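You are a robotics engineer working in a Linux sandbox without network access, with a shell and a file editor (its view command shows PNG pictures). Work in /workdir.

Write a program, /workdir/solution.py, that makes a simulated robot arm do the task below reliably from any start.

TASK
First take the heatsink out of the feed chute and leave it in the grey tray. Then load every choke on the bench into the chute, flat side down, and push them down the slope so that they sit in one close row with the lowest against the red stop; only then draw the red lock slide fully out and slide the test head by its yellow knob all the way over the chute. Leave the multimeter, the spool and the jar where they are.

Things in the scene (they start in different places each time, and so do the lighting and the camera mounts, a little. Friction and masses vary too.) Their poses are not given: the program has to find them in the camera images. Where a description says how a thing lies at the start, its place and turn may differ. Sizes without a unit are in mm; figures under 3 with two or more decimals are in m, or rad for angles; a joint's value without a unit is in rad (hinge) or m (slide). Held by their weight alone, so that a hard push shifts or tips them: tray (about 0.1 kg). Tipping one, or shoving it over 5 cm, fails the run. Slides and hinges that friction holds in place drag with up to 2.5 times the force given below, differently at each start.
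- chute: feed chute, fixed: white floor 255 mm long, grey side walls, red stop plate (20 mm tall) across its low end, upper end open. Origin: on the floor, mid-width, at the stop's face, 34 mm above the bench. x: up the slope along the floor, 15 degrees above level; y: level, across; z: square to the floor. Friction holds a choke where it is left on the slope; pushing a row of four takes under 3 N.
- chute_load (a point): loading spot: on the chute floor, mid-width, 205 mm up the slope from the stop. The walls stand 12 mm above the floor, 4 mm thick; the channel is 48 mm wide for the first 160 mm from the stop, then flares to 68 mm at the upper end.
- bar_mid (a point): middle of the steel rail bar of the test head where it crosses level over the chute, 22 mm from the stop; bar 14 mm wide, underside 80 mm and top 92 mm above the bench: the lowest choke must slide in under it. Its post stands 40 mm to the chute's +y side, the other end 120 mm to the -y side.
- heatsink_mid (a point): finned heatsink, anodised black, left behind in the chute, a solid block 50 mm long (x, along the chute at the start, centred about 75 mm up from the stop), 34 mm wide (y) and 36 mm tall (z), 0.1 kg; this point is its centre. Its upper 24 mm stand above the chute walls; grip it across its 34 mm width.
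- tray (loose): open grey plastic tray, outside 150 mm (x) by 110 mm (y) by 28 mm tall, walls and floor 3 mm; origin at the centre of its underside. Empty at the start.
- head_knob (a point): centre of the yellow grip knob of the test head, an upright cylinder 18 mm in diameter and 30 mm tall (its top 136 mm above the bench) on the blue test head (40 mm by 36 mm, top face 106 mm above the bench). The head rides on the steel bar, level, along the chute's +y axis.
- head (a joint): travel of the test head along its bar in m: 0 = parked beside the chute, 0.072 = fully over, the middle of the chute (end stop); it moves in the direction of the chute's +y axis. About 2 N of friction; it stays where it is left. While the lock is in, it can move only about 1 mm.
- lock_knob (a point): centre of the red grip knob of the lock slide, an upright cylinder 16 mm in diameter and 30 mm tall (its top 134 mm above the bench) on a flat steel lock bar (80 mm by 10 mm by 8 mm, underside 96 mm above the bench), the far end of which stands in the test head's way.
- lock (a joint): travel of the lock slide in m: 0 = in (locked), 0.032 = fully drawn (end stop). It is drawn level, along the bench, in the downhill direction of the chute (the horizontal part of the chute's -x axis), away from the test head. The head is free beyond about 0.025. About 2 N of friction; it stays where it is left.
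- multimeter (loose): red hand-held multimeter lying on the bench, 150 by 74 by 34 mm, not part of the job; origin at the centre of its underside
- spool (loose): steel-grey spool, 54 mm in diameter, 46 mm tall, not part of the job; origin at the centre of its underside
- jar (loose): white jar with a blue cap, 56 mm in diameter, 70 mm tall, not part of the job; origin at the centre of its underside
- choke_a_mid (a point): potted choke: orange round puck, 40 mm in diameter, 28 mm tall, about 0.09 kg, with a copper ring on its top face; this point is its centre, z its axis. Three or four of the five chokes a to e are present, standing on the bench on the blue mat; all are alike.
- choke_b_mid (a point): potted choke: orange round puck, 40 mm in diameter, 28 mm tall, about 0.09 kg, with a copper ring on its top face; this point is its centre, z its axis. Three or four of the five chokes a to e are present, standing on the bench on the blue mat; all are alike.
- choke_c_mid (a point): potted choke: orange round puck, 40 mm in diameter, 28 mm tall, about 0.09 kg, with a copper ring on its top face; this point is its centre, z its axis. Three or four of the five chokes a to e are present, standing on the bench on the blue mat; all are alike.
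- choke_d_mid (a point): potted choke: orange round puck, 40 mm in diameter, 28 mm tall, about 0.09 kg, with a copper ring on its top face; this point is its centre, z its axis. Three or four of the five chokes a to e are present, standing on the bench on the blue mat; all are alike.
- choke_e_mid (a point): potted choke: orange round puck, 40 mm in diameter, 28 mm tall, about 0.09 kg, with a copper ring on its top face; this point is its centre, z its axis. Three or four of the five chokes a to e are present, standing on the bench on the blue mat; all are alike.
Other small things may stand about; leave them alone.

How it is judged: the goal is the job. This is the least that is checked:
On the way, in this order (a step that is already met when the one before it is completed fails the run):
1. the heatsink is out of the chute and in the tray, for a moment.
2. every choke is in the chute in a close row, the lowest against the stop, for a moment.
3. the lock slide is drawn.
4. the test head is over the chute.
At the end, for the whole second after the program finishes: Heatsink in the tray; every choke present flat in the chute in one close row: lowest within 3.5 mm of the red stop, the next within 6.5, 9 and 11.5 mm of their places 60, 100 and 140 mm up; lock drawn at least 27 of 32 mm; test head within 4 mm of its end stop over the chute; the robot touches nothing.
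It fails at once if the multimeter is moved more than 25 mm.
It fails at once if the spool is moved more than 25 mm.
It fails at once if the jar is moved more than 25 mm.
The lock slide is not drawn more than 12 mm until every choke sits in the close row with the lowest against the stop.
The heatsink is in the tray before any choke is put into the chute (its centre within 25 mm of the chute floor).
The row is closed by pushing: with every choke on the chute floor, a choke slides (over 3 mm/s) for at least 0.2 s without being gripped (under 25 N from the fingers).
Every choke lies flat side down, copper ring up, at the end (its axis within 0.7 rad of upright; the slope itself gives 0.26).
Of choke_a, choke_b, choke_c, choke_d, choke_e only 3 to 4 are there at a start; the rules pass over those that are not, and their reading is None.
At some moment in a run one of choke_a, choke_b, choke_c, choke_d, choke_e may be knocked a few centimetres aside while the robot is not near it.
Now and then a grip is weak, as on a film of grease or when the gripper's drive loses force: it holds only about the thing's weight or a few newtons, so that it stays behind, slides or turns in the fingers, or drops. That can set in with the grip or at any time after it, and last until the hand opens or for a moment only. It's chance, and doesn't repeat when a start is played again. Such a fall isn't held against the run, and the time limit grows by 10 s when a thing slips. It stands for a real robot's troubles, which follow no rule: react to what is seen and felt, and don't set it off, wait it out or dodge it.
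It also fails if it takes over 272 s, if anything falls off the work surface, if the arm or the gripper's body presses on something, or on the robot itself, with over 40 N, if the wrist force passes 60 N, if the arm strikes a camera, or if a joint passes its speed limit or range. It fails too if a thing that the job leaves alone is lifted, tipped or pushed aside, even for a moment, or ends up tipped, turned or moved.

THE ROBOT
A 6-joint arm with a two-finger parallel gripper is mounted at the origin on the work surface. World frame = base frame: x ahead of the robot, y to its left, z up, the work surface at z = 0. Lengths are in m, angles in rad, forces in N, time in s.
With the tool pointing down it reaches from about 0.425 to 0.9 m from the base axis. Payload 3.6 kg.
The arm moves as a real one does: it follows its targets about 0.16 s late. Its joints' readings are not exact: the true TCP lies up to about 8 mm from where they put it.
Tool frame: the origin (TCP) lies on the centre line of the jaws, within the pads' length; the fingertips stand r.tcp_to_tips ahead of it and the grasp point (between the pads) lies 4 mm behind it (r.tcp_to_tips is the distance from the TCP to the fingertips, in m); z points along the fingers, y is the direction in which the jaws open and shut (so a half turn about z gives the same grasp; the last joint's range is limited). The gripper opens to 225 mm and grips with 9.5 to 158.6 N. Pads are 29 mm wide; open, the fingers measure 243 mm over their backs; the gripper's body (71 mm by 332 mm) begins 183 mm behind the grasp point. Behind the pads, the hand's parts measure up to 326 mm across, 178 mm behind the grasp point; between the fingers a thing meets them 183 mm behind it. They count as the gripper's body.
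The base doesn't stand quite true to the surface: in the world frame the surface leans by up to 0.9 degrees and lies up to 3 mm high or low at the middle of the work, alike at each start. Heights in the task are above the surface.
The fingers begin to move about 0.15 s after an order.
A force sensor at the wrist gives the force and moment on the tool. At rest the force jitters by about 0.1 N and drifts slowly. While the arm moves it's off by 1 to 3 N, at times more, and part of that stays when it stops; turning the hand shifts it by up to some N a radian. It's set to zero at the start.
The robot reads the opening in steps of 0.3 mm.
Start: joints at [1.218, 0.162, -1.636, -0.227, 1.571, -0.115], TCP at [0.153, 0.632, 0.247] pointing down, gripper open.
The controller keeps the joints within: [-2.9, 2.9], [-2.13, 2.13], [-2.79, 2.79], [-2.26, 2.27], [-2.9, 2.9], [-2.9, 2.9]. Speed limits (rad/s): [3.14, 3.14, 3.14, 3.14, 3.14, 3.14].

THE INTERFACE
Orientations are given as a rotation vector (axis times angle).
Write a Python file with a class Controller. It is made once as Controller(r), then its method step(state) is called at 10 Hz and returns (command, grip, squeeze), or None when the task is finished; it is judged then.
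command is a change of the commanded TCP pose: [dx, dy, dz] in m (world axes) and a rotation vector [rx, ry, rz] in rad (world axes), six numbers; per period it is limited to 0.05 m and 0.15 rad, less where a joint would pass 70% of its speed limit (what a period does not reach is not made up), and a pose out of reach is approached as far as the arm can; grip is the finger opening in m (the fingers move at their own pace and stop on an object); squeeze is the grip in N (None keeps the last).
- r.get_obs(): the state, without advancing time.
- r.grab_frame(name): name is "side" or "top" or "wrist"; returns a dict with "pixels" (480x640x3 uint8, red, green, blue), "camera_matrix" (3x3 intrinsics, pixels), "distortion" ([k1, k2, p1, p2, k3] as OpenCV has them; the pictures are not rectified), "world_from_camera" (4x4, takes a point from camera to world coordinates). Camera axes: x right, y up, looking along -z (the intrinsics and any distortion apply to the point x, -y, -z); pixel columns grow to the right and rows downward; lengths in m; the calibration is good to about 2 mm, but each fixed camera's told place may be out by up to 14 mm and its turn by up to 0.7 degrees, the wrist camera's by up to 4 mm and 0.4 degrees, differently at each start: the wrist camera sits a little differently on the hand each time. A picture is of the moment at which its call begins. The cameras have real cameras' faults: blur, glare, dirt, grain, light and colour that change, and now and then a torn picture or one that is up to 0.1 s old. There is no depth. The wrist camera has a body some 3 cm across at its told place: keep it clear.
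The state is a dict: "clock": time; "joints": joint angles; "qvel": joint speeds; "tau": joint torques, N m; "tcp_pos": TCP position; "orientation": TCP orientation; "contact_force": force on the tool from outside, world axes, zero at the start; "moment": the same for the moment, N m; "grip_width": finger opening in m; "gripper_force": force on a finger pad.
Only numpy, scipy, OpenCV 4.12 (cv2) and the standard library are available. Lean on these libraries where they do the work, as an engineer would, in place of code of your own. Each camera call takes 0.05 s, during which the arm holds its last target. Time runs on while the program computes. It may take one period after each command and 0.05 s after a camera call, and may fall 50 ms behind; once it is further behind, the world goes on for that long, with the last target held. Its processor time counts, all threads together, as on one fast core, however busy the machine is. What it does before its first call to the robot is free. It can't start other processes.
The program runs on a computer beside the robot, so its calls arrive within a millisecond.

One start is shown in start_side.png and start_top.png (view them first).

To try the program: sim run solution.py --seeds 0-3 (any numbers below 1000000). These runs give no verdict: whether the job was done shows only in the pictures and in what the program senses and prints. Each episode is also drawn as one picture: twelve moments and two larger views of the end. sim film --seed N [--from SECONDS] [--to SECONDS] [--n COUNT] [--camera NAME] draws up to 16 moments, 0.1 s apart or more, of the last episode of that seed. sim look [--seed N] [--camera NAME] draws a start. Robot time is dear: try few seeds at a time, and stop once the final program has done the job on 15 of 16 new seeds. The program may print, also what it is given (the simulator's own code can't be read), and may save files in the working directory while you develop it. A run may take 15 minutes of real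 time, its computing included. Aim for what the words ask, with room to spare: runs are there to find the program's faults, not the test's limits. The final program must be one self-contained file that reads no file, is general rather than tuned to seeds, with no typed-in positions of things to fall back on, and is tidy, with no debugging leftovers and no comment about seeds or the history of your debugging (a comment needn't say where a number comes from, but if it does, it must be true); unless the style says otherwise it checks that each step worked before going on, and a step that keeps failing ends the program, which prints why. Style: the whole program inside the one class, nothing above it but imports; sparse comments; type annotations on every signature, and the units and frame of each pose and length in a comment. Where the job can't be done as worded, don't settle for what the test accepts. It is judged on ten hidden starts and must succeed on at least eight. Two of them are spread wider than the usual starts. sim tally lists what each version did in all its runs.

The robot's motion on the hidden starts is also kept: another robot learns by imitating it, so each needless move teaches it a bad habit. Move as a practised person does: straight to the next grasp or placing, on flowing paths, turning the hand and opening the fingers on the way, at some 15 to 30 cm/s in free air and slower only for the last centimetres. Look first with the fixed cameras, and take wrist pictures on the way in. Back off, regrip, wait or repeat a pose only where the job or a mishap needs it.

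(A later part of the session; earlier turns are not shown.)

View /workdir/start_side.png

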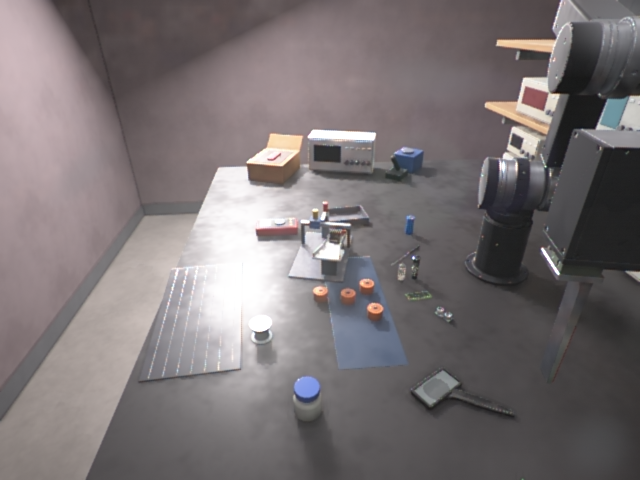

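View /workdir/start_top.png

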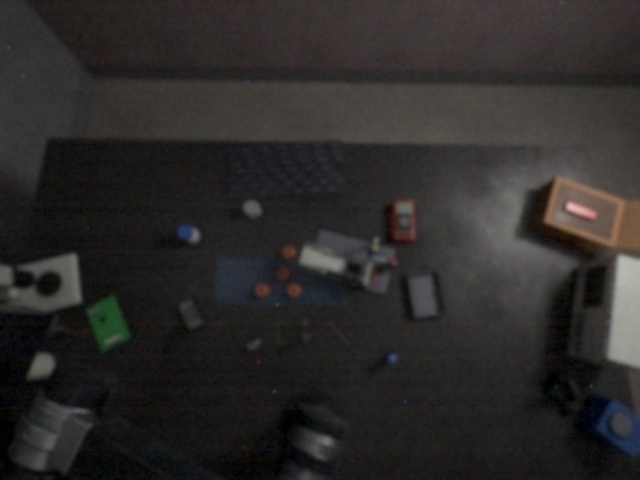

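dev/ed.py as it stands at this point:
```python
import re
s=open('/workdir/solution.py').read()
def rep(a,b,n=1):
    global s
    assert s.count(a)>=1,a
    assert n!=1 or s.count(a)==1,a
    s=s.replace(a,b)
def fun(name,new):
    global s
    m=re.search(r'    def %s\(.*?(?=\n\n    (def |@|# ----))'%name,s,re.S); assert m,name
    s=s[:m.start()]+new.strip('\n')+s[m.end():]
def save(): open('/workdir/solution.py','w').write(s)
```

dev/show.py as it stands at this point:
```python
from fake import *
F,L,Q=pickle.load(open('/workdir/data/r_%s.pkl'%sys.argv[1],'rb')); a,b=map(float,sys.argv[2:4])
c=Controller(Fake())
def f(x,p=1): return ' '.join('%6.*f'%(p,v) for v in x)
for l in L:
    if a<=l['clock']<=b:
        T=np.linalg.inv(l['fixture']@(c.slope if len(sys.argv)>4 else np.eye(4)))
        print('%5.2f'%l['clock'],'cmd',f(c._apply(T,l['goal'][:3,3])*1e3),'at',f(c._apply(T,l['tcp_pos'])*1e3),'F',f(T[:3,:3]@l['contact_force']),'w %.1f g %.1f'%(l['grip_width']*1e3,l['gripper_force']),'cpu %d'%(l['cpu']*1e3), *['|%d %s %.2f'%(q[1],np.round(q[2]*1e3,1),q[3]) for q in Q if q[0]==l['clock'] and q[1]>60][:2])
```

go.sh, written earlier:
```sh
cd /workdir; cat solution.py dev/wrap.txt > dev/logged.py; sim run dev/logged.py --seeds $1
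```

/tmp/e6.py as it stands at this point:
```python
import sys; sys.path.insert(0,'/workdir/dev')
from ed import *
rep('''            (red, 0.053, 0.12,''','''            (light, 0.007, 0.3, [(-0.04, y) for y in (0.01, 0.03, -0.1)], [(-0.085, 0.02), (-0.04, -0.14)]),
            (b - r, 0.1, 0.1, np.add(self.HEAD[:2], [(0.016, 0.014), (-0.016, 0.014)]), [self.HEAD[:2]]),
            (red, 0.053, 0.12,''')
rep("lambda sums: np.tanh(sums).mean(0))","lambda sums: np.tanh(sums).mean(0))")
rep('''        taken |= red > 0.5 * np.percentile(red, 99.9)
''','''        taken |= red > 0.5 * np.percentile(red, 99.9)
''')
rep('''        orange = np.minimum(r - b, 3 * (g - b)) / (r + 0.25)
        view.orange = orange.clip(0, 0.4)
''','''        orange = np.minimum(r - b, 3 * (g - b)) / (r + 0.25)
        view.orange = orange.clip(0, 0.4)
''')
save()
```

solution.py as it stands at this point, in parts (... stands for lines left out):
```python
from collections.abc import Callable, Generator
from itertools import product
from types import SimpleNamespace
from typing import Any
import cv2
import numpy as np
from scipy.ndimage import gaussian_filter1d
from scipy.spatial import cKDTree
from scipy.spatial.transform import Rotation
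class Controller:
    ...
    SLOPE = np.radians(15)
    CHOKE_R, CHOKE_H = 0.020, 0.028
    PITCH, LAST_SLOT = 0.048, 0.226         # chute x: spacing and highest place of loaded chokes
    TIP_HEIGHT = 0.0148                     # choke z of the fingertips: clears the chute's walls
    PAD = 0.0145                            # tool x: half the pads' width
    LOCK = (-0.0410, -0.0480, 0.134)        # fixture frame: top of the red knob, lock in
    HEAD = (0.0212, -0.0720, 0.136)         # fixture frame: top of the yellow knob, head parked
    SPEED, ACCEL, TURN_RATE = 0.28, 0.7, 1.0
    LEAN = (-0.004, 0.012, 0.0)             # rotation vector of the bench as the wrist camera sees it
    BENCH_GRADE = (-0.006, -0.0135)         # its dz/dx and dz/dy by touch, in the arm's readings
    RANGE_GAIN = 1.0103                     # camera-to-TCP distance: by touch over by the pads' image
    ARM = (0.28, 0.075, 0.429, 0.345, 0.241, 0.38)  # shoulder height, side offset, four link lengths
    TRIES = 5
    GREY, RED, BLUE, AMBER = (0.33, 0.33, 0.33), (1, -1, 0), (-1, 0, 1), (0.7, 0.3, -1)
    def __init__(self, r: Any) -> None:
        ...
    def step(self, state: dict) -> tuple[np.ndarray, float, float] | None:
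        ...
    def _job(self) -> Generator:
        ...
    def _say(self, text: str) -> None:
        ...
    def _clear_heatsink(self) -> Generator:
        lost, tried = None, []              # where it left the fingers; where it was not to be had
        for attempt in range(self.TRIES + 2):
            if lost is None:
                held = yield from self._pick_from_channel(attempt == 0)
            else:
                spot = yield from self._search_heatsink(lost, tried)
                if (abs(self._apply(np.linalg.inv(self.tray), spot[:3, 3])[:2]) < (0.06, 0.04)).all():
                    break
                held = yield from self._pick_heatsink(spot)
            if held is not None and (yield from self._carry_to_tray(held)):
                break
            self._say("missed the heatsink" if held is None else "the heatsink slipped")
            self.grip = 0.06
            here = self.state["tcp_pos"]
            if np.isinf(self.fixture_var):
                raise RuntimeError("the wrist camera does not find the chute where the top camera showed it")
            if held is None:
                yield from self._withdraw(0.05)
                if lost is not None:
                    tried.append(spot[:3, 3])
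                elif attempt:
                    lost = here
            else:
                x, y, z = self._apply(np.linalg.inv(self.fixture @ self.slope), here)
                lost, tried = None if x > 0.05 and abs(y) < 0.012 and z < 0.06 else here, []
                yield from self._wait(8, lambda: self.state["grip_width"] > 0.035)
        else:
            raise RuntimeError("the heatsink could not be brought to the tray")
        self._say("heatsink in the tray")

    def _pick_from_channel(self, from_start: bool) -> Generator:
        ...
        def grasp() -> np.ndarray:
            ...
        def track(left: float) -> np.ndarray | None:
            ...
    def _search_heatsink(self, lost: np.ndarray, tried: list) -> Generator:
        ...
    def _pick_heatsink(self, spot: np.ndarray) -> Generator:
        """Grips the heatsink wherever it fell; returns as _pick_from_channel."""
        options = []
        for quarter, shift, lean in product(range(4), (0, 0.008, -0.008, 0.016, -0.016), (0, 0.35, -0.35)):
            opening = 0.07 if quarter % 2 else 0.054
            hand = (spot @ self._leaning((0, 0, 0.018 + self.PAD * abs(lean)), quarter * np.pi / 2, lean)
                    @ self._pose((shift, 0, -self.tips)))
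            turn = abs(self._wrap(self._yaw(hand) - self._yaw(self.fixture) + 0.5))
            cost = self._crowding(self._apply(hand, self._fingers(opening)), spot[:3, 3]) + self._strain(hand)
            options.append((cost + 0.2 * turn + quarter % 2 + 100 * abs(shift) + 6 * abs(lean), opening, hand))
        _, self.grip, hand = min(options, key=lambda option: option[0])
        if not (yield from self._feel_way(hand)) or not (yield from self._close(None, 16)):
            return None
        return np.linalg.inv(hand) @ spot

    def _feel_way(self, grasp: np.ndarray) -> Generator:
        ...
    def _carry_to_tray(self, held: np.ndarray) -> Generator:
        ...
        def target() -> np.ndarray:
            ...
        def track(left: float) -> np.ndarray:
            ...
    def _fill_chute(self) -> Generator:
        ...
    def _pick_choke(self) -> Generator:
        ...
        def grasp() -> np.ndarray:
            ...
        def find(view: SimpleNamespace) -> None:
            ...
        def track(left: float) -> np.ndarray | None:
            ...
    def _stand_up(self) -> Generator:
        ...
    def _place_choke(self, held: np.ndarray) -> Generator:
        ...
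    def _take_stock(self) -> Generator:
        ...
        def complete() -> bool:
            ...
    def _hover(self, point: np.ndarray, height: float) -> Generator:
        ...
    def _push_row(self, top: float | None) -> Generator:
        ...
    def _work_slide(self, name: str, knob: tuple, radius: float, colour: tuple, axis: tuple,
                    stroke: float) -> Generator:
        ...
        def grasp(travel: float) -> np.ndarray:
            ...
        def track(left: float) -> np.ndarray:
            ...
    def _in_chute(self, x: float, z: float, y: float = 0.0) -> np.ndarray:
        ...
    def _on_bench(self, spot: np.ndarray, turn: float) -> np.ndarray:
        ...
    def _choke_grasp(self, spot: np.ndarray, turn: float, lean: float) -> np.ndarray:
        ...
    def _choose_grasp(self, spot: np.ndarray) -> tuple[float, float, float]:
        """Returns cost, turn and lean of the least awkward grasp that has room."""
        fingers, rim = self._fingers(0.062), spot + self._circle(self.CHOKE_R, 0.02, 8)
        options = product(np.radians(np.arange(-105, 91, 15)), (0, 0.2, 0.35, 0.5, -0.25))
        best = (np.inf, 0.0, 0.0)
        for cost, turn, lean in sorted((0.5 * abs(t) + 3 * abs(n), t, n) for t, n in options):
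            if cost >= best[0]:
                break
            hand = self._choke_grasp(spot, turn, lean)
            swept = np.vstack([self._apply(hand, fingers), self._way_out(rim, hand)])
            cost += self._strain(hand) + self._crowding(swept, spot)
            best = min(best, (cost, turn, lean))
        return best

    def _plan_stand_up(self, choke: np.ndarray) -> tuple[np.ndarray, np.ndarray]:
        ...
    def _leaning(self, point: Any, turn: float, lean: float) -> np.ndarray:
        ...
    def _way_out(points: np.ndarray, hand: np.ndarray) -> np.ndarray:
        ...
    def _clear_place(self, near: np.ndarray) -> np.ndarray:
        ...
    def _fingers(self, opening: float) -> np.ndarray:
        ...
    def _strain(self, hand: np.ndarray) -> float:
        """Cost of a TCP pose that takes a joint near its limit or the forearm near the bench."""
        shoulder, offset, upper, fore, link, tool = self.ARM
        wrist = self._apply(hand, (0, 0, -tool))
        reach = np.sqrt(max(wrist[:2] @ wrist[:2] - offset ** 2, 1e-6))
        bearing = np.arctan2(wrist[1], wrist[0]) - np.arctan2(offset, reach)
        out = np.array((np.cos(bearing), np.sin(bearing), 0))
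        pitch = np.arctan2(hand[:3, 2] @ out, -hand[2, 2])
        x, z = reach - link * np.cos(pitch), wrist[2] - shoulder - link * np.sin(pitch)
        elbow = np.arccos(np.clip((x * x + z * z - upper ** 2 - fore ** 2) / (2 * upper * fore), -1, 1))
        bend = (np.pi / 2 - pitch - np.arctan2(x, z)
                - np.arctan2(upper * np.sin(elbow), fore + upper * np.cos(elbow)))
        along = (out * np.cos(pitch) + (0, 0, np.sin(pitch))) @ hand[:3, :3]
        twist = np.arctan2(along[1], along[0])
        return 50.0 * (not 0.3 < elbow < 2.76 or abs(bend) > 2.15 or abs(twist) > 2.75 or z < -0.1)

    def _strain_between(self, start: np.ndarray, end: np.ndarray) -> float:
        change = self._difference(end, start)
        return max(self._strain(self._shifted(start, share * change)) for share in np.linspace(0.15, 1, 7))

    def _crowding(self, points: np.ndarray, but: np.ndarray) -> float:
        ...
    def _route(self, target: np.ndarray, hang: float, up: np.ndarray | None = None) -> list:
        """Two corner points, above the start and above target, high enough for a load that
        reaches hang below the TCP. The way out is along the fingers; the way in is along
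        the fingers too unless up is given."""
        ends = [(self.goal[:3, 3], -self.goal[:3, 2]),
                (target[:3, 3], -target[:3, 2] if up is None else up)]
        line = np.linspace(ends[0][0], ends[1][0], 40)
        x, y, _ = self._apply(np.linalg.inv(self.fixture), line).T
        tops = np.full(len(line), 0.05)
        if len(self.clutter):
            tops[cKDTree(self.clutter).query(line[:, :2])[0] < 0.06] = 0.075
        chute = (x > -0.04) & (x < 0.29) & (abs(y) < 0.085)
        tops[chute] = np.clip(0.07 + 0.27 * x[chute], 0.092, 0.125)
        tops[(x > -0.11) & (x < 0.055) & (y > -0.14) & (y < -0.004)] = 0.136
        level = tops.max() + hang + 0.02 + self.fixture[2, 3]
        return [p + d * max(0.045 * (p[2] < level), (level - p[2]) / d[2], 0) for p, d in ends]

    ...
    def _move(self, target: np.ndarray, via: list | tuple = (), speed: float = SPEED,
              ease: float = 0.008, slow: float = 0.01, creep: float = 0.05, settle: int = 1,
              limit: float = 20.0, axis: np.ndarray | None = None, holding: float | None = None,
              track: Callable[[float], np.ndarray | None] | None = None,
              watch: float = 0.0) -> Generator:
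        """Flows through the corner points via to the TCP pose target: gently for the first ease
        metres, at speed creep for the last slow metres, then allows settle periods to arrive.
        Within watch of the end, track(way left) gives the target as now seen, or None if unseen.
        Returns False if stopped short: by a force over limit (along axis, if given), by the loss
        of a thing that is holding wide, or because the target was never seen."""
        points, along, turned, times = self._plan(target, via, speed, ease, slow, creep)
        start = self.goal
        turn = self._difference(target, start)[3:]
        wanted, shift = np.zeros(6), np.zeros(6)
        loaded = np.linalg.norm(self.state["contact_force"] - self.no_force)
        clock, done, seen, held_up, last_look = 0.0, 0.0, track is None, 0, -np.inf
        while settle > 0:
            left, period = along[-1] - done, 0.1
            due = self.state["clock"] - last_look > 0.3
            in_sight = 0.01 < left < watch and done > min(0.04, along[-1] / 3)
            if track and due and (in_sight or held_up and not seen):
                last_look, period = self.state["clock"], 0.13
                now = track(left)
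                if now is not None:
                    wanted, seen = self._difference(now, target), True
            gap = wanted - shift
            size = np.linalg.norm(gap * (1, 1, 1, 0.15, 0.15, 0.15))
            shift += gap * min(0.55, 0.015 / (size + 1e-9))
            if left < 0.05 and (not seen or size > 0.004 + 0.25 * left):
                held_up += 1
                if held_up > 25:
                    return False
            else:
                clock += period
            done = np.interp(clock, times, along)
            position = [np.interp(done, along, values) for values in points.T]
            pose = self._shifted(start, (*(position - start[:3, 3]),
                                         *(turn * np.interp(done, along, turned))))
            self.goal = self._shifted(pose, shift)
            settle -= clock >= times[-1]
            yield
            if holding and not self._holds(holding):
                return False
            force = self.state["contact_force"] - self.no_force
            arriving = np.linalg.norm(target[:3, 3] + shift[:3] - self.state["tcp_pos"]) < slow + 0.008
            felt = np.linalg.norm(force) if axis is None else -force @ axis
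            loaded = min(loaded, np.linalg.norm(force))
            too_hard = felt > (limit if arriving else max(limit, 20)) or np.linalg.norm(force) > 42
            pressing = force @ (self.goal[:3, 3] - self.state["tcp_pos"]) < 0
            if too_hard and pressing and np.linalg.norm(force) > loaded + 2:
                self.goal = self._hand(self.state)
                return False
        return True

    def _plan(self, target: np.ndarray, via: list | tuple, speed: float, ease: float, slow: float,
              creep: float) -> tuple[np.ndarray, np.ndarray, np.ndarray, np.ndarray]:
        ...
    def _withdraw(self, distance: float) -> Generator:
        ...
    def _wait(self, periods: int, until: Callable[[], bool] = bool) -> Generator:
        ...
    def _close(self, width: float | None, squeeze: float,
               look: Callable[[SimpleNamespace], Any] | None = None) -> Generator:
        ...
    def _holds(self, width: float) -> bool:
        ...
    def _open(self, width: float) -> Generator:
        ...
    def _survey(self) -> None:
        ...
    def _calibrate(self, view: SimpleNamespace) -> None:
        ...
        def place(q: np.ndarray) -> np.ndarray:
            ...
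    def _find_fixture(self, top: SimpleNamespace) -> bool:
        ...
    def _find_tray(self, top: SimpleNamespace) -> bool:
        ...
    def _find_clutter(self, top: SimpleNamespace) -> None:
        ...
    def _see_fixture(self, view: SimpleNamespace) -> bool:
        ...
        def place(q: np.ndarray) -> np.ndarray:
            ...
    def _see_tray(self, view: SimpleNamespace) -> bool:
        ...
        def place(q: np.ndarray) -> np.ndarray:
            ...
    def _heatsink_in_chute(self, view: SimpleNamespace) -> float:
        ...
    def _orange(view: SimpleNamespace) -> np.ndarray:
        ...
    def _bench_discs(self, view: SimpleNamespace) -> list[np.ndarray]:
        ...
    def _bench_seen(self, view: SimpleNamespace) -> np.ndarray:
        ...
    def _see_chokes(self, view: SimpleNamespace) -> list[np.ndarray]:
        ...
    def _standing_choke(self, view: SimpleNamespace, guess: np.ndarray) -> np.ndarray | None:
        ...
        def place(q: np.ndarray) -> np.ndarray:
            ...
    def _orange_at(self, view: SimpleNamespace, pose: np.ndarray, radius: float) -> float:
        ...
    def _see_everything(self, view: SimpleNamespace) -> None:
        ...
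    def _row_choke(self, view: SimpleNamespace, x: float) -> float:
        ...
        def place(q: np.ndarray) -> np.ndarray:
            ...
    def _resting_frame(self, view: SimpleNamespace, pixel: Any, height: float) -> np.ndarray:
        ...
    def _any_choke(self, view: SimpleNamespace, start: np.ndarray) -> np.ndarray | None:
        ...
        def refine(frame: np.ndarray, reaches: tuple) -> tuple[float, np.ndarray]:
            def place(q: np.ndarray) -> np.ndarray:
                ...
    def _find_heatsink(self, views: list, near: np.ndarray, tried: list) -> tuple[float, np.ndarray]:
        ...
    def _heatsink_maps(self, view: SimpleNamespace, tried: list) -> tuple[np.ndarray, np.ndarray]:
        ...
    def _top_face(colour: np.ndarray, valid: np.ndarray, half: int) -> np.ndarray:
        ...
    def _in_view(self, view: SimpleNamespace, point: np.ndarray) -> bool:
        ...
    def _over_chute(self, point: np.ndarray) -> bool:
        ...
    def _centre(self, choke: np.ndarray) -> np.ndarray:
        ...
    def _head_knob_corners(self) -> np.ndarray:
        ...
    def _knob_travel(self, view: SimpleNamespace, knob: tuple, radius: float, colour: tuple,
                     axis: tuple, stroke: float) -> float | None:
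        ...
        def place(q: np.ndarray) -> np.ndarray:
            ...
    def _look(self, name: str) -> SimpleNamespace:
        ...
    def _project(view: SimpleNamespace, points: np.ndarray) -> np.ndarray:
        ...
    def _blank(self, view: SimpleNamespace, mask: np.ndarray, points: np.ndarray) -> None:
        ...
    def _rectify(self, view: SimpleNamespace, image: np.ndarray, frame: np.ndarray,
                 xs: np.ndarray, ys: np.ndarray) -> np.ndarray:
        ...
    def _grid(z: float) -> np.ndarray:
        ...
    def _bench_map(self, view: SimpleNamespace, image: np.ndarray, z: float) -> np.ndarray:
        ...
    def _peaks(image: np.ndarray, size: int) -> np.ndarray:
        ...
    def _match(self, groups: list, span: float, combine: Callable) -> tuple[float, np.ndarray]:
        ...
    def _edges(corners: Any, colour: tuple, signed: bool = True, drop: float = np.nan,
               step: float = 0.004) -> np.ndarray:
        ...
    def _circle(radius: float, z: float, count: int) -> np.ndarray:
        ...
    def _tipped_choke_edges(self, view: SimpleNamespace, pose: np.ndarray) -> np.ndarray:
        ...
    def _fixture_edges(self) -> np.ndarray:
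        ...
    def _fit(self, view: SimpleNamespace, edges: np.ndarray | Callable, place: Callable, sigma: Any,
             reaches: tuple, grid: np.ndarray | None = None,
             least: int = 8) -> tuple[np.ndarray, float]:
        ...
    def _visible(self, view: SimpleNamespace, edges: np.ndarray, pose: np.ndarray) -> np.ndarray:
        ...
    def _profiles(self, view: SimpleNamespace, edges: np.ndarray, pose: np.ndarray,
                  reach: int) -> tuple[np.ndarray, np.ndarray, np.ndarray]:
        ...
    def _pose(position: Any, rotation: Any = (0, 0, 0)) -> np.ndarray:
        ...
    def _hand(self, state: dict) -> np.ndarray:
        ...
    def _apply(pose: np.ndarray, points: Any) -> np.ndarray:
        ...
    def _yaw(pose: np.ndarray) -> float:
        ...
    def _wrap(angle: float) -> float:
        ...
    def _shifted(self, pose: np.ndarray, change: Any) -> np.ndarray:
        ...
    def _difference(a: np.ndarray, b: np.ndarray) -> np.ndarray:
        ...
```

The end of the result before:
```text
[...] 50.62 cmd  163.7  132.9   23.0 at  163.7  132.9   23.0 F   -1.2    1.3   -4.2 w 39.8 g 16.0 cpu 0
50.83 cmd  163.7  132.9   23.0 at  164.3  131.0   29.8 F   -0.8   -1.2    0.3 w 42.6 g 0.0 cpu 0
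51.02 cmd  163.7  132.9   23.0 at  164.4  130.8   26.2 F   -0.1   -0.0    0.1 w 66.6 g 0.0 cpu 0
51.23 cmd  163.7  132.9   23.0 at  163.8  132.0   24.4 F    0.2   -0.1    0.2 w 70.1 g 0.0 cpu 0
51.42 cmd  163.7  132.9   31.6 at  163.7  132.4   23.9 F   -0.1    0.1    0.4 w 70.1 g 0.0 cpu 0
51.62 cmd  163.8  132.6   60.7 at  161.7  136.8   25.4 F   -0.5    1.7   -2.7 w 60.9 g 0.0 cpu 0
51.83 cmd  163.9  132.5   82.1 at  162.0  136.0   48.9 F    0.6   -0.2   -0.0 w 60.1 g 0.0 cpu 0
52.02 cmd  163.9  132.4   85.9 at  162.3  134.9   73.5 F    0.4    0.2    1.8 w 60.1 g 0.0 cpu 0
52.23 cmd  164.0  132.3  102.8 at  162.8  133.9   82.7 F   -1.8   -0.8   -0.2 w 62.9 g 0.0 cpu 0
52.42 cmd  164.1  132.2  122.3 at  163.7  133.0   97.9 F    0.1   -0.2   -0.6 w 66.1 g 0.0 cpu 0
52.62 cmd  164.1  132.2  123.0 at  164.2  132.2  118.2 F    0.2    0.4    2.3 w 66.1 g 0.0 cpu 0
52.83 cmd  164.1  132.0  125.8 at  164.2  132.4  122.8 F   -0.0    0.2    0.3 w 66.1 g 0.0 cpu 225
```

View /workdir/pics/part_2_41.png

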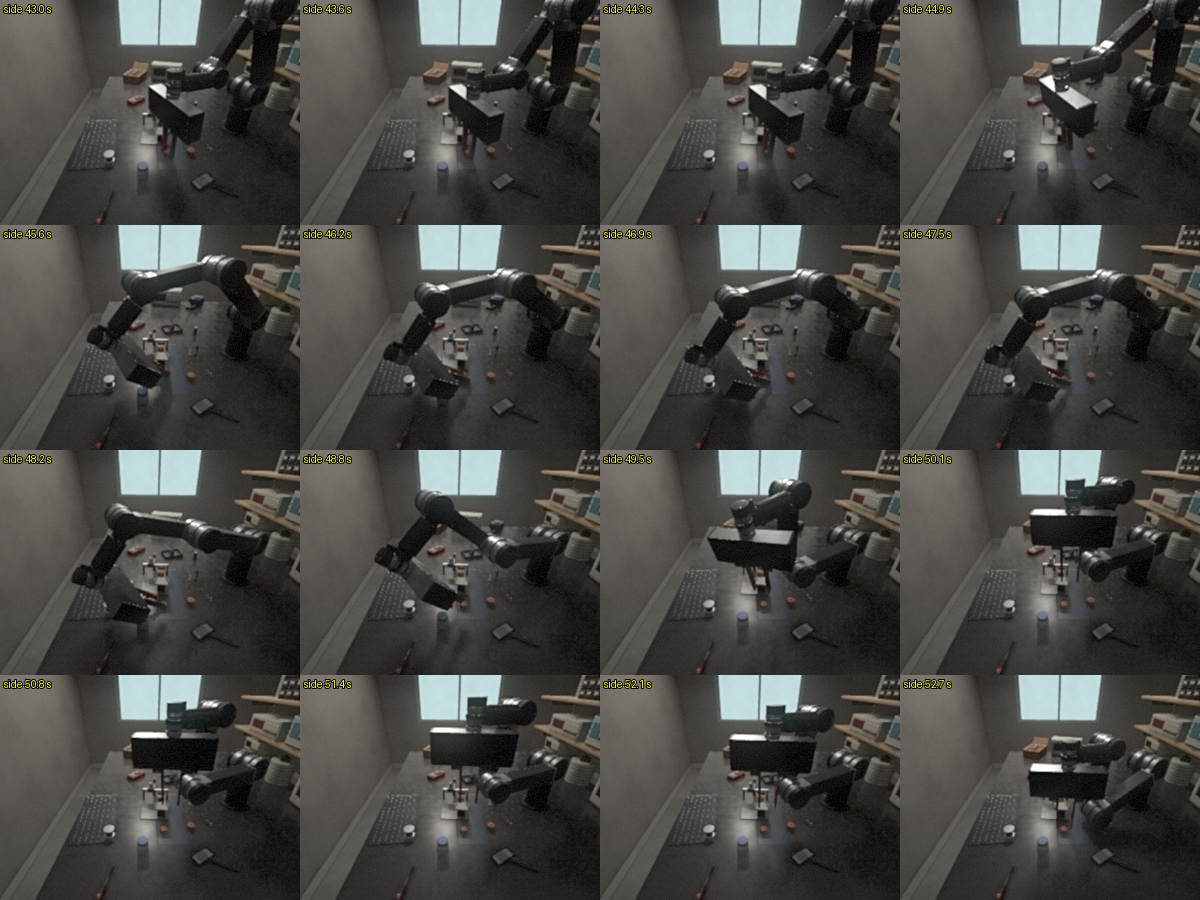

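```bash
cd /workdir; cat > /tmp/e9.py <<'EOF'
import sys; sys.path.insert(0,'/workdir/dev')
from ed import *
rep('not 0.3 < elbow < 2.76','not 0.5 < elbow < 2.76')
rep('''        change = self._difference(end, start)
        return max(self._strain(self._shifted(start, share * change)) for share in np.linspace(0.15, 1, 7))
''','''        """The same for the way from start to end, and for backing out of end."""
        change = self._difference(end, start)
        poses = [self._shifted(start, share * change) for share in np.linspace(0.15, 1, 7)]
        return max(map(self._strain, [*poses, self._shifted(end @ self._pose((0, 0, -0.08)), (0, 0, 0.1, 0, 0, 0))]))
''')
rep('''        ends = [(self.goal[:3, 3], -self.goal[:3, 2]),
''','''        ends = [(self.goal[:3, 3], -self.goal[:3, 2] if self.goal[2, 2] < -0.7 else np.array((0, 0, 1.0))),
''')
rep('''The way out is along the fingers; the way in is along
        the fingers too unless up is given."""''','''The way out is along the fingers unless they lean far;
        the way in is along the fingers too unless up is given."""''')
rep('''            arriving = np.linalg.norm(target[:3, 3] + shift[:3] - self.state["tcp_pos"]) < slow + 0.008
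''','''            away = np.linalg.norm(target[:3, 3] + shift[:3] - self.state["tcp_pos"])
            arriving = max(away, along[-1] - done) < slow + 0.008
''')
rep('cost += self._strain(hand) + self._crowding(swept, spot)','cost += self._strain_between(self.goal, hand) + self._crowding(swept, spot)')
rep('''spot[:3, 3]) + self._strain(hand)
''','''spot[:3, 3])
            cost += self._strain_between(self.goal, hand)
''')
rep('twist = np.arctan2(along[1], along[0])','twist = np.arctan2(-along[1], along[0])')
save()
EOF
python3 /tmp/e9.py; bash dev/go.sh 200-207
```

```text
seed 200: ran (41.23 s, 0.28 s of it while the program computed)
  peaks (forces smoothed over 0.04 s; joint_speed as a share of its limit): {'wrist_N': 24.79, 'joint_speed': 0.37}
  printed:
      0.0 s  found the chute, the tray and 4 chokes
      8.3 s  heatsink in the tray
     13.2 s  choke 1 of 4 in the chute
     17.7 s  choke 2 of 4 in the chute
     22.8 s  choke 3 of 4 in the chute
     28.6 s  choke 4 of 4 in the chute
     32.1 s  row closed at [172.4  -0.4  20.5]
     35.7 s  lock at its end stop at [-75.3 -48.6 119.5]
     39.2 s  head at its end stop at [ 21.5   0.5 122.2]
     39.9 s  done
    log 225658951
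seed 201: ran (39.93 s, 0.28 s of it while the program computed)
  peaks (forces smoothed over 0.04 s; joint_speed as a share of its limit): {'wrist_N': 25.7, 'joint_speed': 0.4}
  printed:
      0.0 s  found the chute, the tray and 3 chokes
      7.9 s  heatsink in the tray
     12.9 s  choke 1 of 3 in the chute
     16.1 s  a choke slipped at [324.  52.  46.] g [0, 0, 0, 0, 0, 0, 0, 14, 14, 9, 9, 8]
       16.7 row [0.13] askew [] bench 2
     20.8 s  choke 2 of 3 in the chute
     27.2 s  choke 3 of 3 in the chute
     31.0 s  row closed at [132.1  -0.4  18.5]
     34.4 s  lock at its end stop at [-73.3 -48.3 121.2]
     37.9 s  head at its end stop at [ 22.2   0.8 122.1]
     38.6 s  done
    log 225658900
seed 202: ran (46.53 s, 0.28 s of it while the program computed)
  peaks (forces smoothed over 0.04 s; joint_speed as a share of its limit): {'wrist_N': 25.16, 'joint_speed': 0.37}
  printed:
      0.0 s  found the chute, the tray and 4 chokes
      5.4 s  the heatsink slipped at [ 67.   4. 102.] g [0, 0, 0, 0, 0, 0, 0, 16, 16, 3, 3, 3]
     10.5 s  heatsink in the tray
     15.3 s  choke 1 of 4 in the chute
     19.7 s  choke 2 of 4 in the chute
     24.5 s  choke 3 of 4 in the chute
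     30.1 s  choke 4 of 4 in the chute
       34.8 row [0.14  0.1   0.058 0.018] askew [] bench 0
     37.7 s  row closed at [171.2  -0.4  19. ]
     41.0 s  lock at its end stop at [-71.8 -48.2 121.6]
     44.5 s  head at its end stop at [ 22.1   0.6 123.2]
     45.2 s  done
    log 225658828
seed 203: ran (45.44 s, 0.29 s of it while the program computed)
  peaks (forces smoothed over 0.04 s; joint_speed as a share of its limit): {'wrist_N': 25.81, 'joint_speed': 0.4}
  printed:
      0.0 s  found the chute, the tray and 4 chokes
      8.1 s  heatsink in the tray
     14.5 s  choke 1 of 4 in the chute
     20.2 s  choke 2 of 4 in the chute
     25.5 s  choke 3 of 4 in the chute
     32.4 s  choke 4 of 4 in the chute
     36.1 s  row closed at [171.5  -0.9  20.3]
     39.9 s  lock at its end stop at [-76.8 -48.1 120.6]
     43.4 s  head at its end stop at [ 21.9   0.5 122.9]
     44.1 s  done
    log 225658823
seed 204: ran (40.06 s, 0.31 s of it while the program computed)
  peaks (forces smoothed over 0.04 s; joint_speed as a share of its limit): {'wrist_N': 24.67, 'joint_speed': 0.35}
  printed:
      0.0 s  found the chute, the tray and 3 chokes
      8.2 s  heatsink in the tray
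     12.9 s  choke 1 of 4 in the chute
     17.5 s  choke 2 of 4 in the chute
     22.8 s  choke 3 of 4 in the chute
     27.3 s  choke 4 of 4 in the chute
     30.9 s  row closed at [172.2  -0.3  20.6]
     34.4 s  lock at its end stop at [-74.7 -48.2 118.8]
     38.1 s  head at its end stop at [ 21.6   1.5 122.8]
     38.8 s  done
    log 225715798
seed 205: ran (44.9 s, 0.25 s of it while the program computed)
  peaks (forces smoothed over 0.04 s; joint_speed as a share of its limit): {'wrist_N': 25.68, 'joint_speed': 0.4}
  printed:
      0.0 s  found the chute, the tray and 4 chokes
      8.3 s  heatsink in the tray
     13.8 s  choke 1 of 4 in the chute
     19.4 s  choke 2 of 4 in the chute
     27.2 s  choke 3 of 4 in the chute
     32.4 s  choke 4 of 4 in the chute
     35.9 s  row closed at [172.3  -0.7  20.3]
     39.4 s  lock at its end stop at [-74.2 -48.2 121.5]
     42.9 s  head at its end stop at [ 21.9   0.8 122. ]
     43.6 s  done
    log 225716807
seed 206: ran (39.01 s, 0.31 s of it while the program computed)
  peaks (forces smoothed over 0.04 s; joint_speed as a share of its limit): {'wrist_N': 25.1, 'joint_speed': 0.39}
  printed:
      0.0 s  found the chute, the tray and 3 chokes
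      8.2 s  heatsink in the tray
     14.5 s  choke 1 of 3 in the chute
     20.4 s  choke 2 of 3 in the chute
     26.4 s  choke 3 of 3 in the chute
     30.1 s  row closed at [132.5  -1.   19.4]
     33.5 s  lock at its end stop at [-72.8 -47.9 121. ]
     37.0 s  head at its end stop at [ 22.2   0.8 122.7]
     37.7 s  done
    log 225720644
seed 207: ran (36.98 s, 0.28 s of it while the program computed)
  peaks (forces smoothed over 0.04 s; joint_speed as a share of its limit): {'wrist_N': 27.1, 'joint_speed': 0.37}
  printed:
      0.0 s  found the chute, the tray and 3 chokes
      7.9 s  heatsink in the tray
     12.9 s  choke 1 of 3 in the chute
     18.3 s  choke 2 of 3 in the chute
     24.5 s  choke 3 of 3 in the chute
     28.2 s  row closed at [131.6   0.   18.2]
     31.4 s  lock at its end stop at [-72.4 -48.3 121.3]
     35.0 s  head at its end stop at [ 23.    0.3 121.9]
     35.7 s  done
    log 225732037
seed 200 drawn, picture: /workdir/pics/film_73_200.png
seed 201 drawn, picture: /workdir/pics/film_73_201.png
seed 202 drawn, picture: /workdir/pics/film_73_202.png
seed 203 drawn, picture: /workdir/pics/film_73_203.png
seed 204 drawn, picture: /workdir/pics/film_73_204.png
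seed 205 drawn, picture: /workdir/pics/film_73_205.png
seed 206 drawn, picture: /workdir/pics/film_73_206.png
seed 207 drawn, picture: /workdir/pics/film_73_207.png
8 run
```

```bash
cd /workdir/dev; python3 show.py 225658828 32.3 34.2 c; python3 show.py 225658823 35 36.3 c;  python3 show.py 225658823 36.3 44.2 | cut -c1-110
```

View /workdir/pics/film_73_204.png

```text
32.38 cmd  191.3   -0.0   18.3 at  210.6    0.5   17.4 F    1.1    0.1   -0.6 w 4.0 g 0.4 cpu 0
32.48 cmd  183.3   -0.0   18.2 at  202.7    0.2   18.0 F    0.6    0.4   -0.5 w 4.0 g 0.4 cpu 0
32.58 cmd  176.5   -0.0   18.1 at  194.9    0.1   18.3 F    0.6    0.4   -0.3 w 4.0 g 0.4 cpu 0
32.68 cmd  174.8   -0.0   18.1 at  187.2   -0.0   18.4 F    0.3   -0.1   -0.7 w 4.0 g 0.4 cpu 0
32.78 cmd  173.6   -0.0   18.1 at  180.3   -0.0   18.4 F   -0.5   -0.3   -0.5 w 4.0 g 0.4 cpu 0
32.88 cmd  172.4   -0.0   18.1 at  176.5   -0.1   18.5 F    0.3   -0.2   -0.4 w 4.0 g 0.4 cpu 0
32.98 cmd  171.2   -0.0   18.0 at  174.6   -0.1   18.5 F    0.7    0.2   -0.1 w 4.0 g 0.4 cpu 0
33.08 cmd  170.0   -0.0   18.0 at  173.3   -0.1   18.5 F    1.2    0.1   -0.2 w 4.0 g 0.4 cpu 0
33.18 cmd  168.8   -0.0   18.0 at  172.1   -0.1   18.5 F    1.1    0.1   -0.0 w 4.0 g 0.4 cpu 0
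33.28 cmd  167.8   -0.0   18.0 at  171.8   -0.1   18.6 F    4.3   -0.0    0.0 w 4.0 g 2.1 cpu 0
33.38 cmd  167.2   -0.0   18.0 at  171.5   -0.2   18.7 F    8.2   -0.4    0.0 w 4.0 g 3.8 cpu 0
33.48 cmd  167.0   -0.0   18.0 at  171.3   -0.3   18.7 F   10.6    0.1    0.3 w 4.0 g 5.0 cpu 0
33.58 cmd  167.0   -0.0   18.0 at  171.0   -0.2   18.7 F   11.0    0.7    0.3 w 4.0 g 5.2 cpu 0
33.68 cmd  167.0   -0.0   18.0 at  170.9   -0.2   18.7 F   12.3    0.4    0.5 w 4.0 g 5.9 cpu 0
33.78 cmd  169.7   -0.0   20.0 at  170.9   -0.2   18.8 F   12.3    0.6    0.6 w 4.0 g 5.9 cpu 1
33.88 cmd  171.0   -0.0   21.0 at  170.9   -0.3   18.9 F   11.1    0.5   -0.8 w 4.0 g 5.3 cpu 0
33.98 cmd  171.0   -0.0   23.8 at  171.1   -0.7   20.0 F    6.1    0.7   -1.6 w 4.0 g 3.0 cpu 0
34.08 cmd  171.0   -0.0   29.6 at  171.3   -0.2   20.8 F    4.8    0.0   -1.1 w 4.0 g 2.2 cpu 0
34.18 cmd  171.0   -0.0   40.8 at  171.2    1.9   21.5 F    4.0    0.7   -2.0 w 6.9 g 2.1 cpu 0
35.04 cmd  176.5   -0.0   18.1 at  195.0    0.5   17.5 F    1.0   -0.0   -0.5 w 4.0 g 0.3 cpu 0
35.14 cmd  174.8   -0.0   18.1 at  187.3    0.3   17.9 F    0.7    0.6    0.1 w 4.0 g 0.3 cpu 0
35.24 cmd  173.6   -0.0   18.1 at  180.6    0.1   18.2 F   -0.2   -0.3   -0.1 w 4.0 g 0.2 cpu 0
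35.34 cmd  172.4   -0.0   18.1 at  176.9    0.1   18.3 F    0.4    0.2   -0.1 w 4.0 g 0.3 cpu 0
35.44 cmd  171.2   -0.0   18.0 at  175.1    0.0   18.4 F    1.0   -0.0   -0.1 w 4.0 g 0.3 cpu 0
35.54 cmd  170.0   -0.0   18.0 at  173.8   -0.0   18.5 F    0.9    0.3   -0.5 w 4.0 g 0.3 cpu 0
35.64 cmd  168.8   -0.0   18.0 at  172.6   -0.0   18.5 F    1.2    0.3   -0.3 w 4.0 g 0.7 cpu 0
35.74 cmd  167.8   -0.0   18.0 at  171.9   -0.2   18.6 F    8.8    0.2    0.2 w 4.0 g 4.1 cpu 0
35.84 cmd  167.2   -0.0   18.0 at  171.4   -0.2   18.6 F   11.2    0.7    0.4 w 4.0 g 5.4 cpu 0
35.94 cmd  173.9   -0.3   20.7 at  171.3   -0.3   18.7 F   14.1    0.8    0.7 w 4.0 g 6.6 cpu 0
36.04 cmd  175.3   -0.3   21.7 at  171.3   -0.3   18.8 F   12.6    1.4   -1.6 w 4.0 g 6.1 cpu 0
36.14 cmd  175.3   -0.3   24.4 at  171.5   -0.9   20.3 F    6.6    0.3   -0.9 w 4.0 g 3.1 cpu 1
36.24 cmd  175.2   -0.3   30.1 at  172.1    0.1   20.9 F    2.9   -0.3   -0.5 w 4.0 g 1.1 cpu 0
36.34 cmd  158.6   -0.2  118.9 at  161.0    1.8  100.0 F    0.3    1.2   -0.8 w 6.9 g 0.0 cpu 0
36.44 cmd  153.6   -0.3  136.1 at  161.0    1.2  105.4 F    0.6    0.7   -0.6 w 18.6 g 0.0 cpu 0
36.54 cmd  142.1   -2.1  151.7 at  160.5    1.1  114.6 F    1.6    0.3   -1.3 w 32.0 g 0.0 cpu 0
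36.64 cmd  120.7   -6.9  161.6 at  157.6    0.8  128.5 F    1.3    0.4   -0.6 w 37.2 g 0.0 cpu 0
36.74 cmd   93.8  -13.6  165.2 at  149.1   -1.1  143.9 F    2.9    1.0    1.4 w 38.0 g 0.0 cpu 0
36.84 cmd   66.6  -20.5  165.4 at  132.1   -5.0  155.8 F    1.2    1.3    1.8 w 38.0 g 0.0 cpu 0
36.94 cmd   39.5  -27.4  165.6 at  108.7  -10.6  162.6 F    0.1    0.7   -0.3 w 38.0 g 0.0 cpu 0
37.04 cmd   12.4  -34.4  165.6 at   82.4  -17.9  167.7 F    0.0   -0.6    2.4 w 38.0 g 0.0 cpu 0
37.14 cmd  -13.4  -40.9  163.7 at   55.6  -24.7  169.0 F    0.9    0.4    0.1 w 38.0 g 0.0 cpu 0
37.24 cmd  -35.7  -46.7  154.9 at   29.0  -29.8  168.1 F    0.5    0.6    1.9 w 38.0 g 0.0 cpu 14 |293 [ 1.8  
37.39 cmd  -41.0  -48.0  142.7 at   -4.2  -37.7  165.6 F    1.2    0.4    2.3 w 38.0 g 0.0 cpu 0
37.49 cmd  -41.0  -48.0  132.4 at  -23.1  -43.9  160.2 F   -1.9    1.0   -0.3 w 38.0 g 0.0 cpu 0
37.59 cmd  -41.0  -48.0  125.6 at  -35.6  -50.8  153.9 F   -2.5   -1.2    2.6 w 38.0 g 0.0 cpu 12 |293 [ 2.7  
37.74 cmd  -41.0  -48.0  121.5 at  -40.0  -51.6  140.1 F    0.1   -0.1    0.1 w 38.0 g 0.0 cpu 0
37.84 cmd  -41.0  -48.0  121.0 at  -40.5  -50.6  132.5 F    0.3    0.3   -0.3 w 38.0 g 0.0 cpu 0
37.94 cmd  -41.0  -48.0  121.0 at  -40.5  -49.4  126.3 F    0.1    0.1   -1.1 w 38.0 g 0.0 cpu 0
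38.04 cmd  -41.0  -48.0  121.0 at  -40.6  -48.7  123.3 F    0.2    0.1   -0.2 w 38.0 g 0.0 cpu 0
38.14 cmd  -42.2  -46.5  121.0 at  -41.8  -47.0  122.3 F    0.0    0.1    0.2 w 35.2 g 0.0 cpu 10 |293 [ 2.4  
38.29 cmd  -45.0  -46.6  121.0 at  -41.9  -47.3  122.1 F   -0.2  -27.9  -11.9 w 16.9 g 12.7 cpu 0
38.39 cmd  -50.7  -46.8  121.0 at  -42.1  -48.0  122.4 F    5.0  -20.3   -9.7 w 15.7 g 12.0 cpu 0
38.49 cmd  -58.7  -47.1  121.0 at  -43.8  -48.0  122.3 F    4.0  -20.9   -4.9 w 15.7 g 12.0 cpu 0
38.59 cmd  -66.7  -47.5  121.0 at  -48.0  -48.1  122.2 F    4.5  -21.9    3.5 w 15.7 g 12.0 cpu 0
38.69 cmd  -70.8  -47.6  121.0 at  -54.5  -48.1  122.1 F    4.1  -22.8   10.3 w 15.7 g 12.0 cpu 0
38.79 cmd  -72.2  -47.7  121.0 at  -61.9  -48.3  122.1 F    3.3  -17.6   13.6 w 15.7 g 12.0 cpu 0
38.89 cmd  -73.6  -47.7  121.0 at  -67.3  -48.4  122.1 F    3.0  -14.0   16.4 w 15.7 g 12.0 cpu 0
38.99 cmd  -75.0  -47.8  121.0 at  -70.3  -48.4  122.1 F    3.1  -11.9   17.7 w 15.7 g 12.0 cpu 0
39.09 cmd  -76.4  -47.8  121.0 at  -72.0  -48.5  122.1 F    3.5  -12.5   16.6 w 15.7 g 12.0 cpu 0
39.19 cmd  -77.8  -47.9  121.0 at  -73.2  -48.4  121.9 F    7.8  -13.7   15.1 w 15.7 g 12.0 cpu 0
39.29 cmd  -79.2  -47.9  121.0 at  -73.7  -48.5  121.6 F   11.5  -13.0   14.1 w 15.7 g 12.0 cpu 0
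39.39 cmd  -80.4  -48.0  121.0 at  -74.4  -48.5  121.4 F   11.9  -12.8   12.0 w 15.7 g 12.0 cpu 0
39.49 cmd  -81.0  -48.0  121.0 at  -75.3  -48.5  121.1 F   13.0  -13.8    9.8 w 15.7 g 12.0 cpu 0
39.59 cmd  -76.0  -48.5  120.9 at  -76.0  -48.5  120.9 F   15.9  -14.5    8.9 w 15.7 g 12.0 cpu 0
39.69 cmd  -76.0  -48.5  120.9 at  -76.4  -48.5  120.8 F   13.0  -14.4    8.6 w 15.7 g 12.0 cpu 0
39.79 cmd  -76.0  -48.5  120.9 at  -76.7  -48.2  120.6 F    1.2    0.5   -1.1 w 18.6 g 0.0 cpu 0
39.89 cmd  -76.1  -48.4  123.7 at  -76.8  -48.1  120.6 F    0.2    0.5    0.2 w 30.3 g 0.0 cpu 0
39.99 cmd  -76.1  -48.4  129.3 at  -76.8  -48.2  120.7 F    0.1    0.0    0.6 w 37.2 g 0.0 cpu 0
40.09 cmd  -76.1  -48.4  140.3 at  -76.4  -46.8  119.8 F   -0.5   -1.0    0.0 w 37.8 g 0.0 cpu 0
40.19 cmd  -72.6  -49.2  154.0 at  -75.8  -44.9  122.5 F    0.5    0.4   -2.2 w 38.0 g 0.0 cpu 0
40.29 cmd  -58.6  -52.6  162.7 at  -76.3  -46.2  132.9 F   -0.0   -0.1   -0.1 w 38.0 g 0.0 cpu 0
40.39 cmd  -35.6  -58.2  166.6 at  -74.8  -47.5  145.3 F   -2.8    0.6    1.8 w 38.0 g 0.0 cpu 0
40.49 cmd   -9.3  -64.6  166.3 at  -65.1  -50.4  155.7 F   -3.1    1.4    1.6 w 38.0 g 0.0 cpu 0
40.59 cmd   14.4  -70.3  159.0 at  -46.3  -55.3  162.3 F   -2.2    0.9    0.8 w 38.0 g 0.0 cpu 10 |293 [ 0.7  
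40.74 cmd   21.1  -72.0  147.2 at  -15.6  -63.6  168.0 F   -1.4   -0.5    3.5 w 38.0 g 0.0 cpu 0
40.84 cmd   21.2  -72.0  135.6 at    3.1  -65.6  162.6 F    3.1    0.6   -1.1 w 38.0 g 0.0 cpu 0
40.94 cmd   21.2  -72.0  128.4 at   14.8  -73.1  157.4 F    2.4   -2.3    3.1 w 38.0 g 0.0 cpu 13 |293 [ 0.1  
41.09 cmd   21.2  -72.0  123.8 at   19.7  -74.2  142.9 F    0.9   -0.2   -0.0 w 38.0 g 0.0 cpu 0
41.19 cmd   21.2  -72.0  123.0 at   20.4  -73.7  135.1 F    0.5    0.7   -0.1 w 38.0 g 0.0 cpu 0
41.29 cmd   21.2  -72.0  123.0 at   20.9  -72.9  128.5 F    0.4   -0.1   -0.9 w 38.0 g 0.0 cpu 0
41.39 cmd   21.2  -72.0  123.0 at   21.1  -72.4  125.2 F    0.3    0.1   -0.2 w 38.0 g 0.0 cpu 0
41.49 cmd   21.0  -72.2  123.0 at   21.2  -72.5  124.2 F    0.2   -0.1   -0.1 w 35.2 g 0.0 cpu 12 |293 [-0.2  
41.64 cmd   21.0  -69.5  123.0 at   21.3  -72.4  123.8 F    0.4    1.8    3.0 w 17.7 g 12.3 cpu 0
41.74 cmd   21.1  -63.7  123.0 at   21.3  -72.3  123.8 F   -0.1    1.2    7.5 w 17.7 g 12.0 cpu 0
41.84 cmd   21.1  -55.8  123.0 at   21.3  -72.1  123.3 F   -0.5   -5.9   16.5 w 17.7 g 12.0 cpu 0
41.94 cmd   21.1  -47.8  123.0 at   21.4  -68.6  123.2 F   -2.3   -5.8   18.4 w 17.7 g 12.0 cpu 0
42.04 cmd   21.1  -39.8  123.0 at   21.5  -61.9  123.1 F   -4.7   -4.9   17.7 w 17.7 g 12.0 cpu 0
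42.14 cmd   21.1  -31.8  123.0 at   21.6  -54.0  123.0 F   -7.2   -5.0   16.0 w 17.7 g 12.0 cpu 0
42.24 cmd   21.1  -23.8  123.0 at   21.8  -46.0  123.0 F   -7.7   -5.2   16.0 w 17.7 g 12.0 cpu 0
42.34 cmd   21.2  -15.8  123.0 at   21.8  -37.9  122.9 F   -7.8   -4.9   14.9 w 17.7 g 12.0 cpu 0
42.44 cmd   21.2   -7.8  123.0 at   21.8  -29.8  122.8 F   -7.6   -4.5   13.9 w 17.7 g 12.0 cpu 0
42.54 cmd   21.2   -2.4  123.0 at   21.8  -21.8  122.8 F   -7.5   -4.9   12.0 w 17.7 g 12.0 cpu 0
42.64 cmd   21.2   -0.9  123.0 at   21.8  -14.1  122.8 F   -7.4   -3.8    8.8 w 17.7 g 12.0 cpu 0
42.74 cmd   21.2    0.5  123.0 at   21.8   -8.1  122.7 F   -6.8   -3.4    6.0 w 17.7 g 12.0 cpu 0
42.84 cmd   21.2    1.9  123.0 at   21.8   -4.8  122.7 F   -6.7   -4.0    5.6 w 17.7 g 12.0 cpu 0
42.94 cmd   21.2    3.3  123.0 at   21.8   -3.0  122.7 F   -6.4   -4.6    5.3 w 17.7 g 12.0 cpu 0
43.04 cmd   21.2    4.7  123.0 at   21.8   -1.5  122.7 F   -6.4   -4.6    4.4 w 17.7 g 12.0 cpu 0
43.14 cmd   21.8   -0.2  122.8 at   21.8   -0.2  122.8 F   -6.5  -10.7   -0.0 w 17.7 g 12.0 cpu 0
43.24 cmd   21.8   -0.2  122.8 at   21.8    0.3  123.0 F   -6.0  -24.6   -9.1 w 17.7 g 12.0 cpu 0
43.34 cmd   21.8   -0.2  122.8 at   21.9    0.5  122.8 F    3.4    1.1   -0.3 w 20.9 g 0.0 cpu 0
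43.44 cmd   21.8   -0.2  125.6 at   21.9    0.5  122.9 F    0.8    0.2    0.5 w 32.6 g 0.0 cpu 0
43.54 cmd   21.7   -0.1  131.3 at   21.9    0.5  122.9 F    0.0   -0.1    0.6 w 37.5 g 0.0 cpu 0
43.64 cmd   21.7   -0.0  142.5 at   22.1    1.8  122.2 F    0.1    0.9   -0.5 w 38.0 g 0.0 cpu 0
43.74 cmd   21.6    0.1  152.3 at   22.2    3.1  124.8 F    0.3    0.3   -2.9 w 38.0 g 0.0 cpu 0
43.84 cmd   21.6    0.1  157.4 at   22.0    1.9  134.5 F    0.1   -0.3    0.5 w 38.0 g 0.0 cpu 0
43.94 cmd   21.5    0.2  162.0 at   21.8    1.4  144.5 F    0.4    0.0    1.2 w 38.0 g 0.0 cpu 0
44.04 cmd   21.5    0.2  162.8 at   21.8    1.2  152.2 F    0.3    0.3    0.3 w 38.0 g 0.0 cpu 0
44.14 cmd   21.5    0.2  162.8 at   21.7    0.8  158.2 F    0.2    0.2    1.4 w 38.0 g 0.0 cpu 0
```

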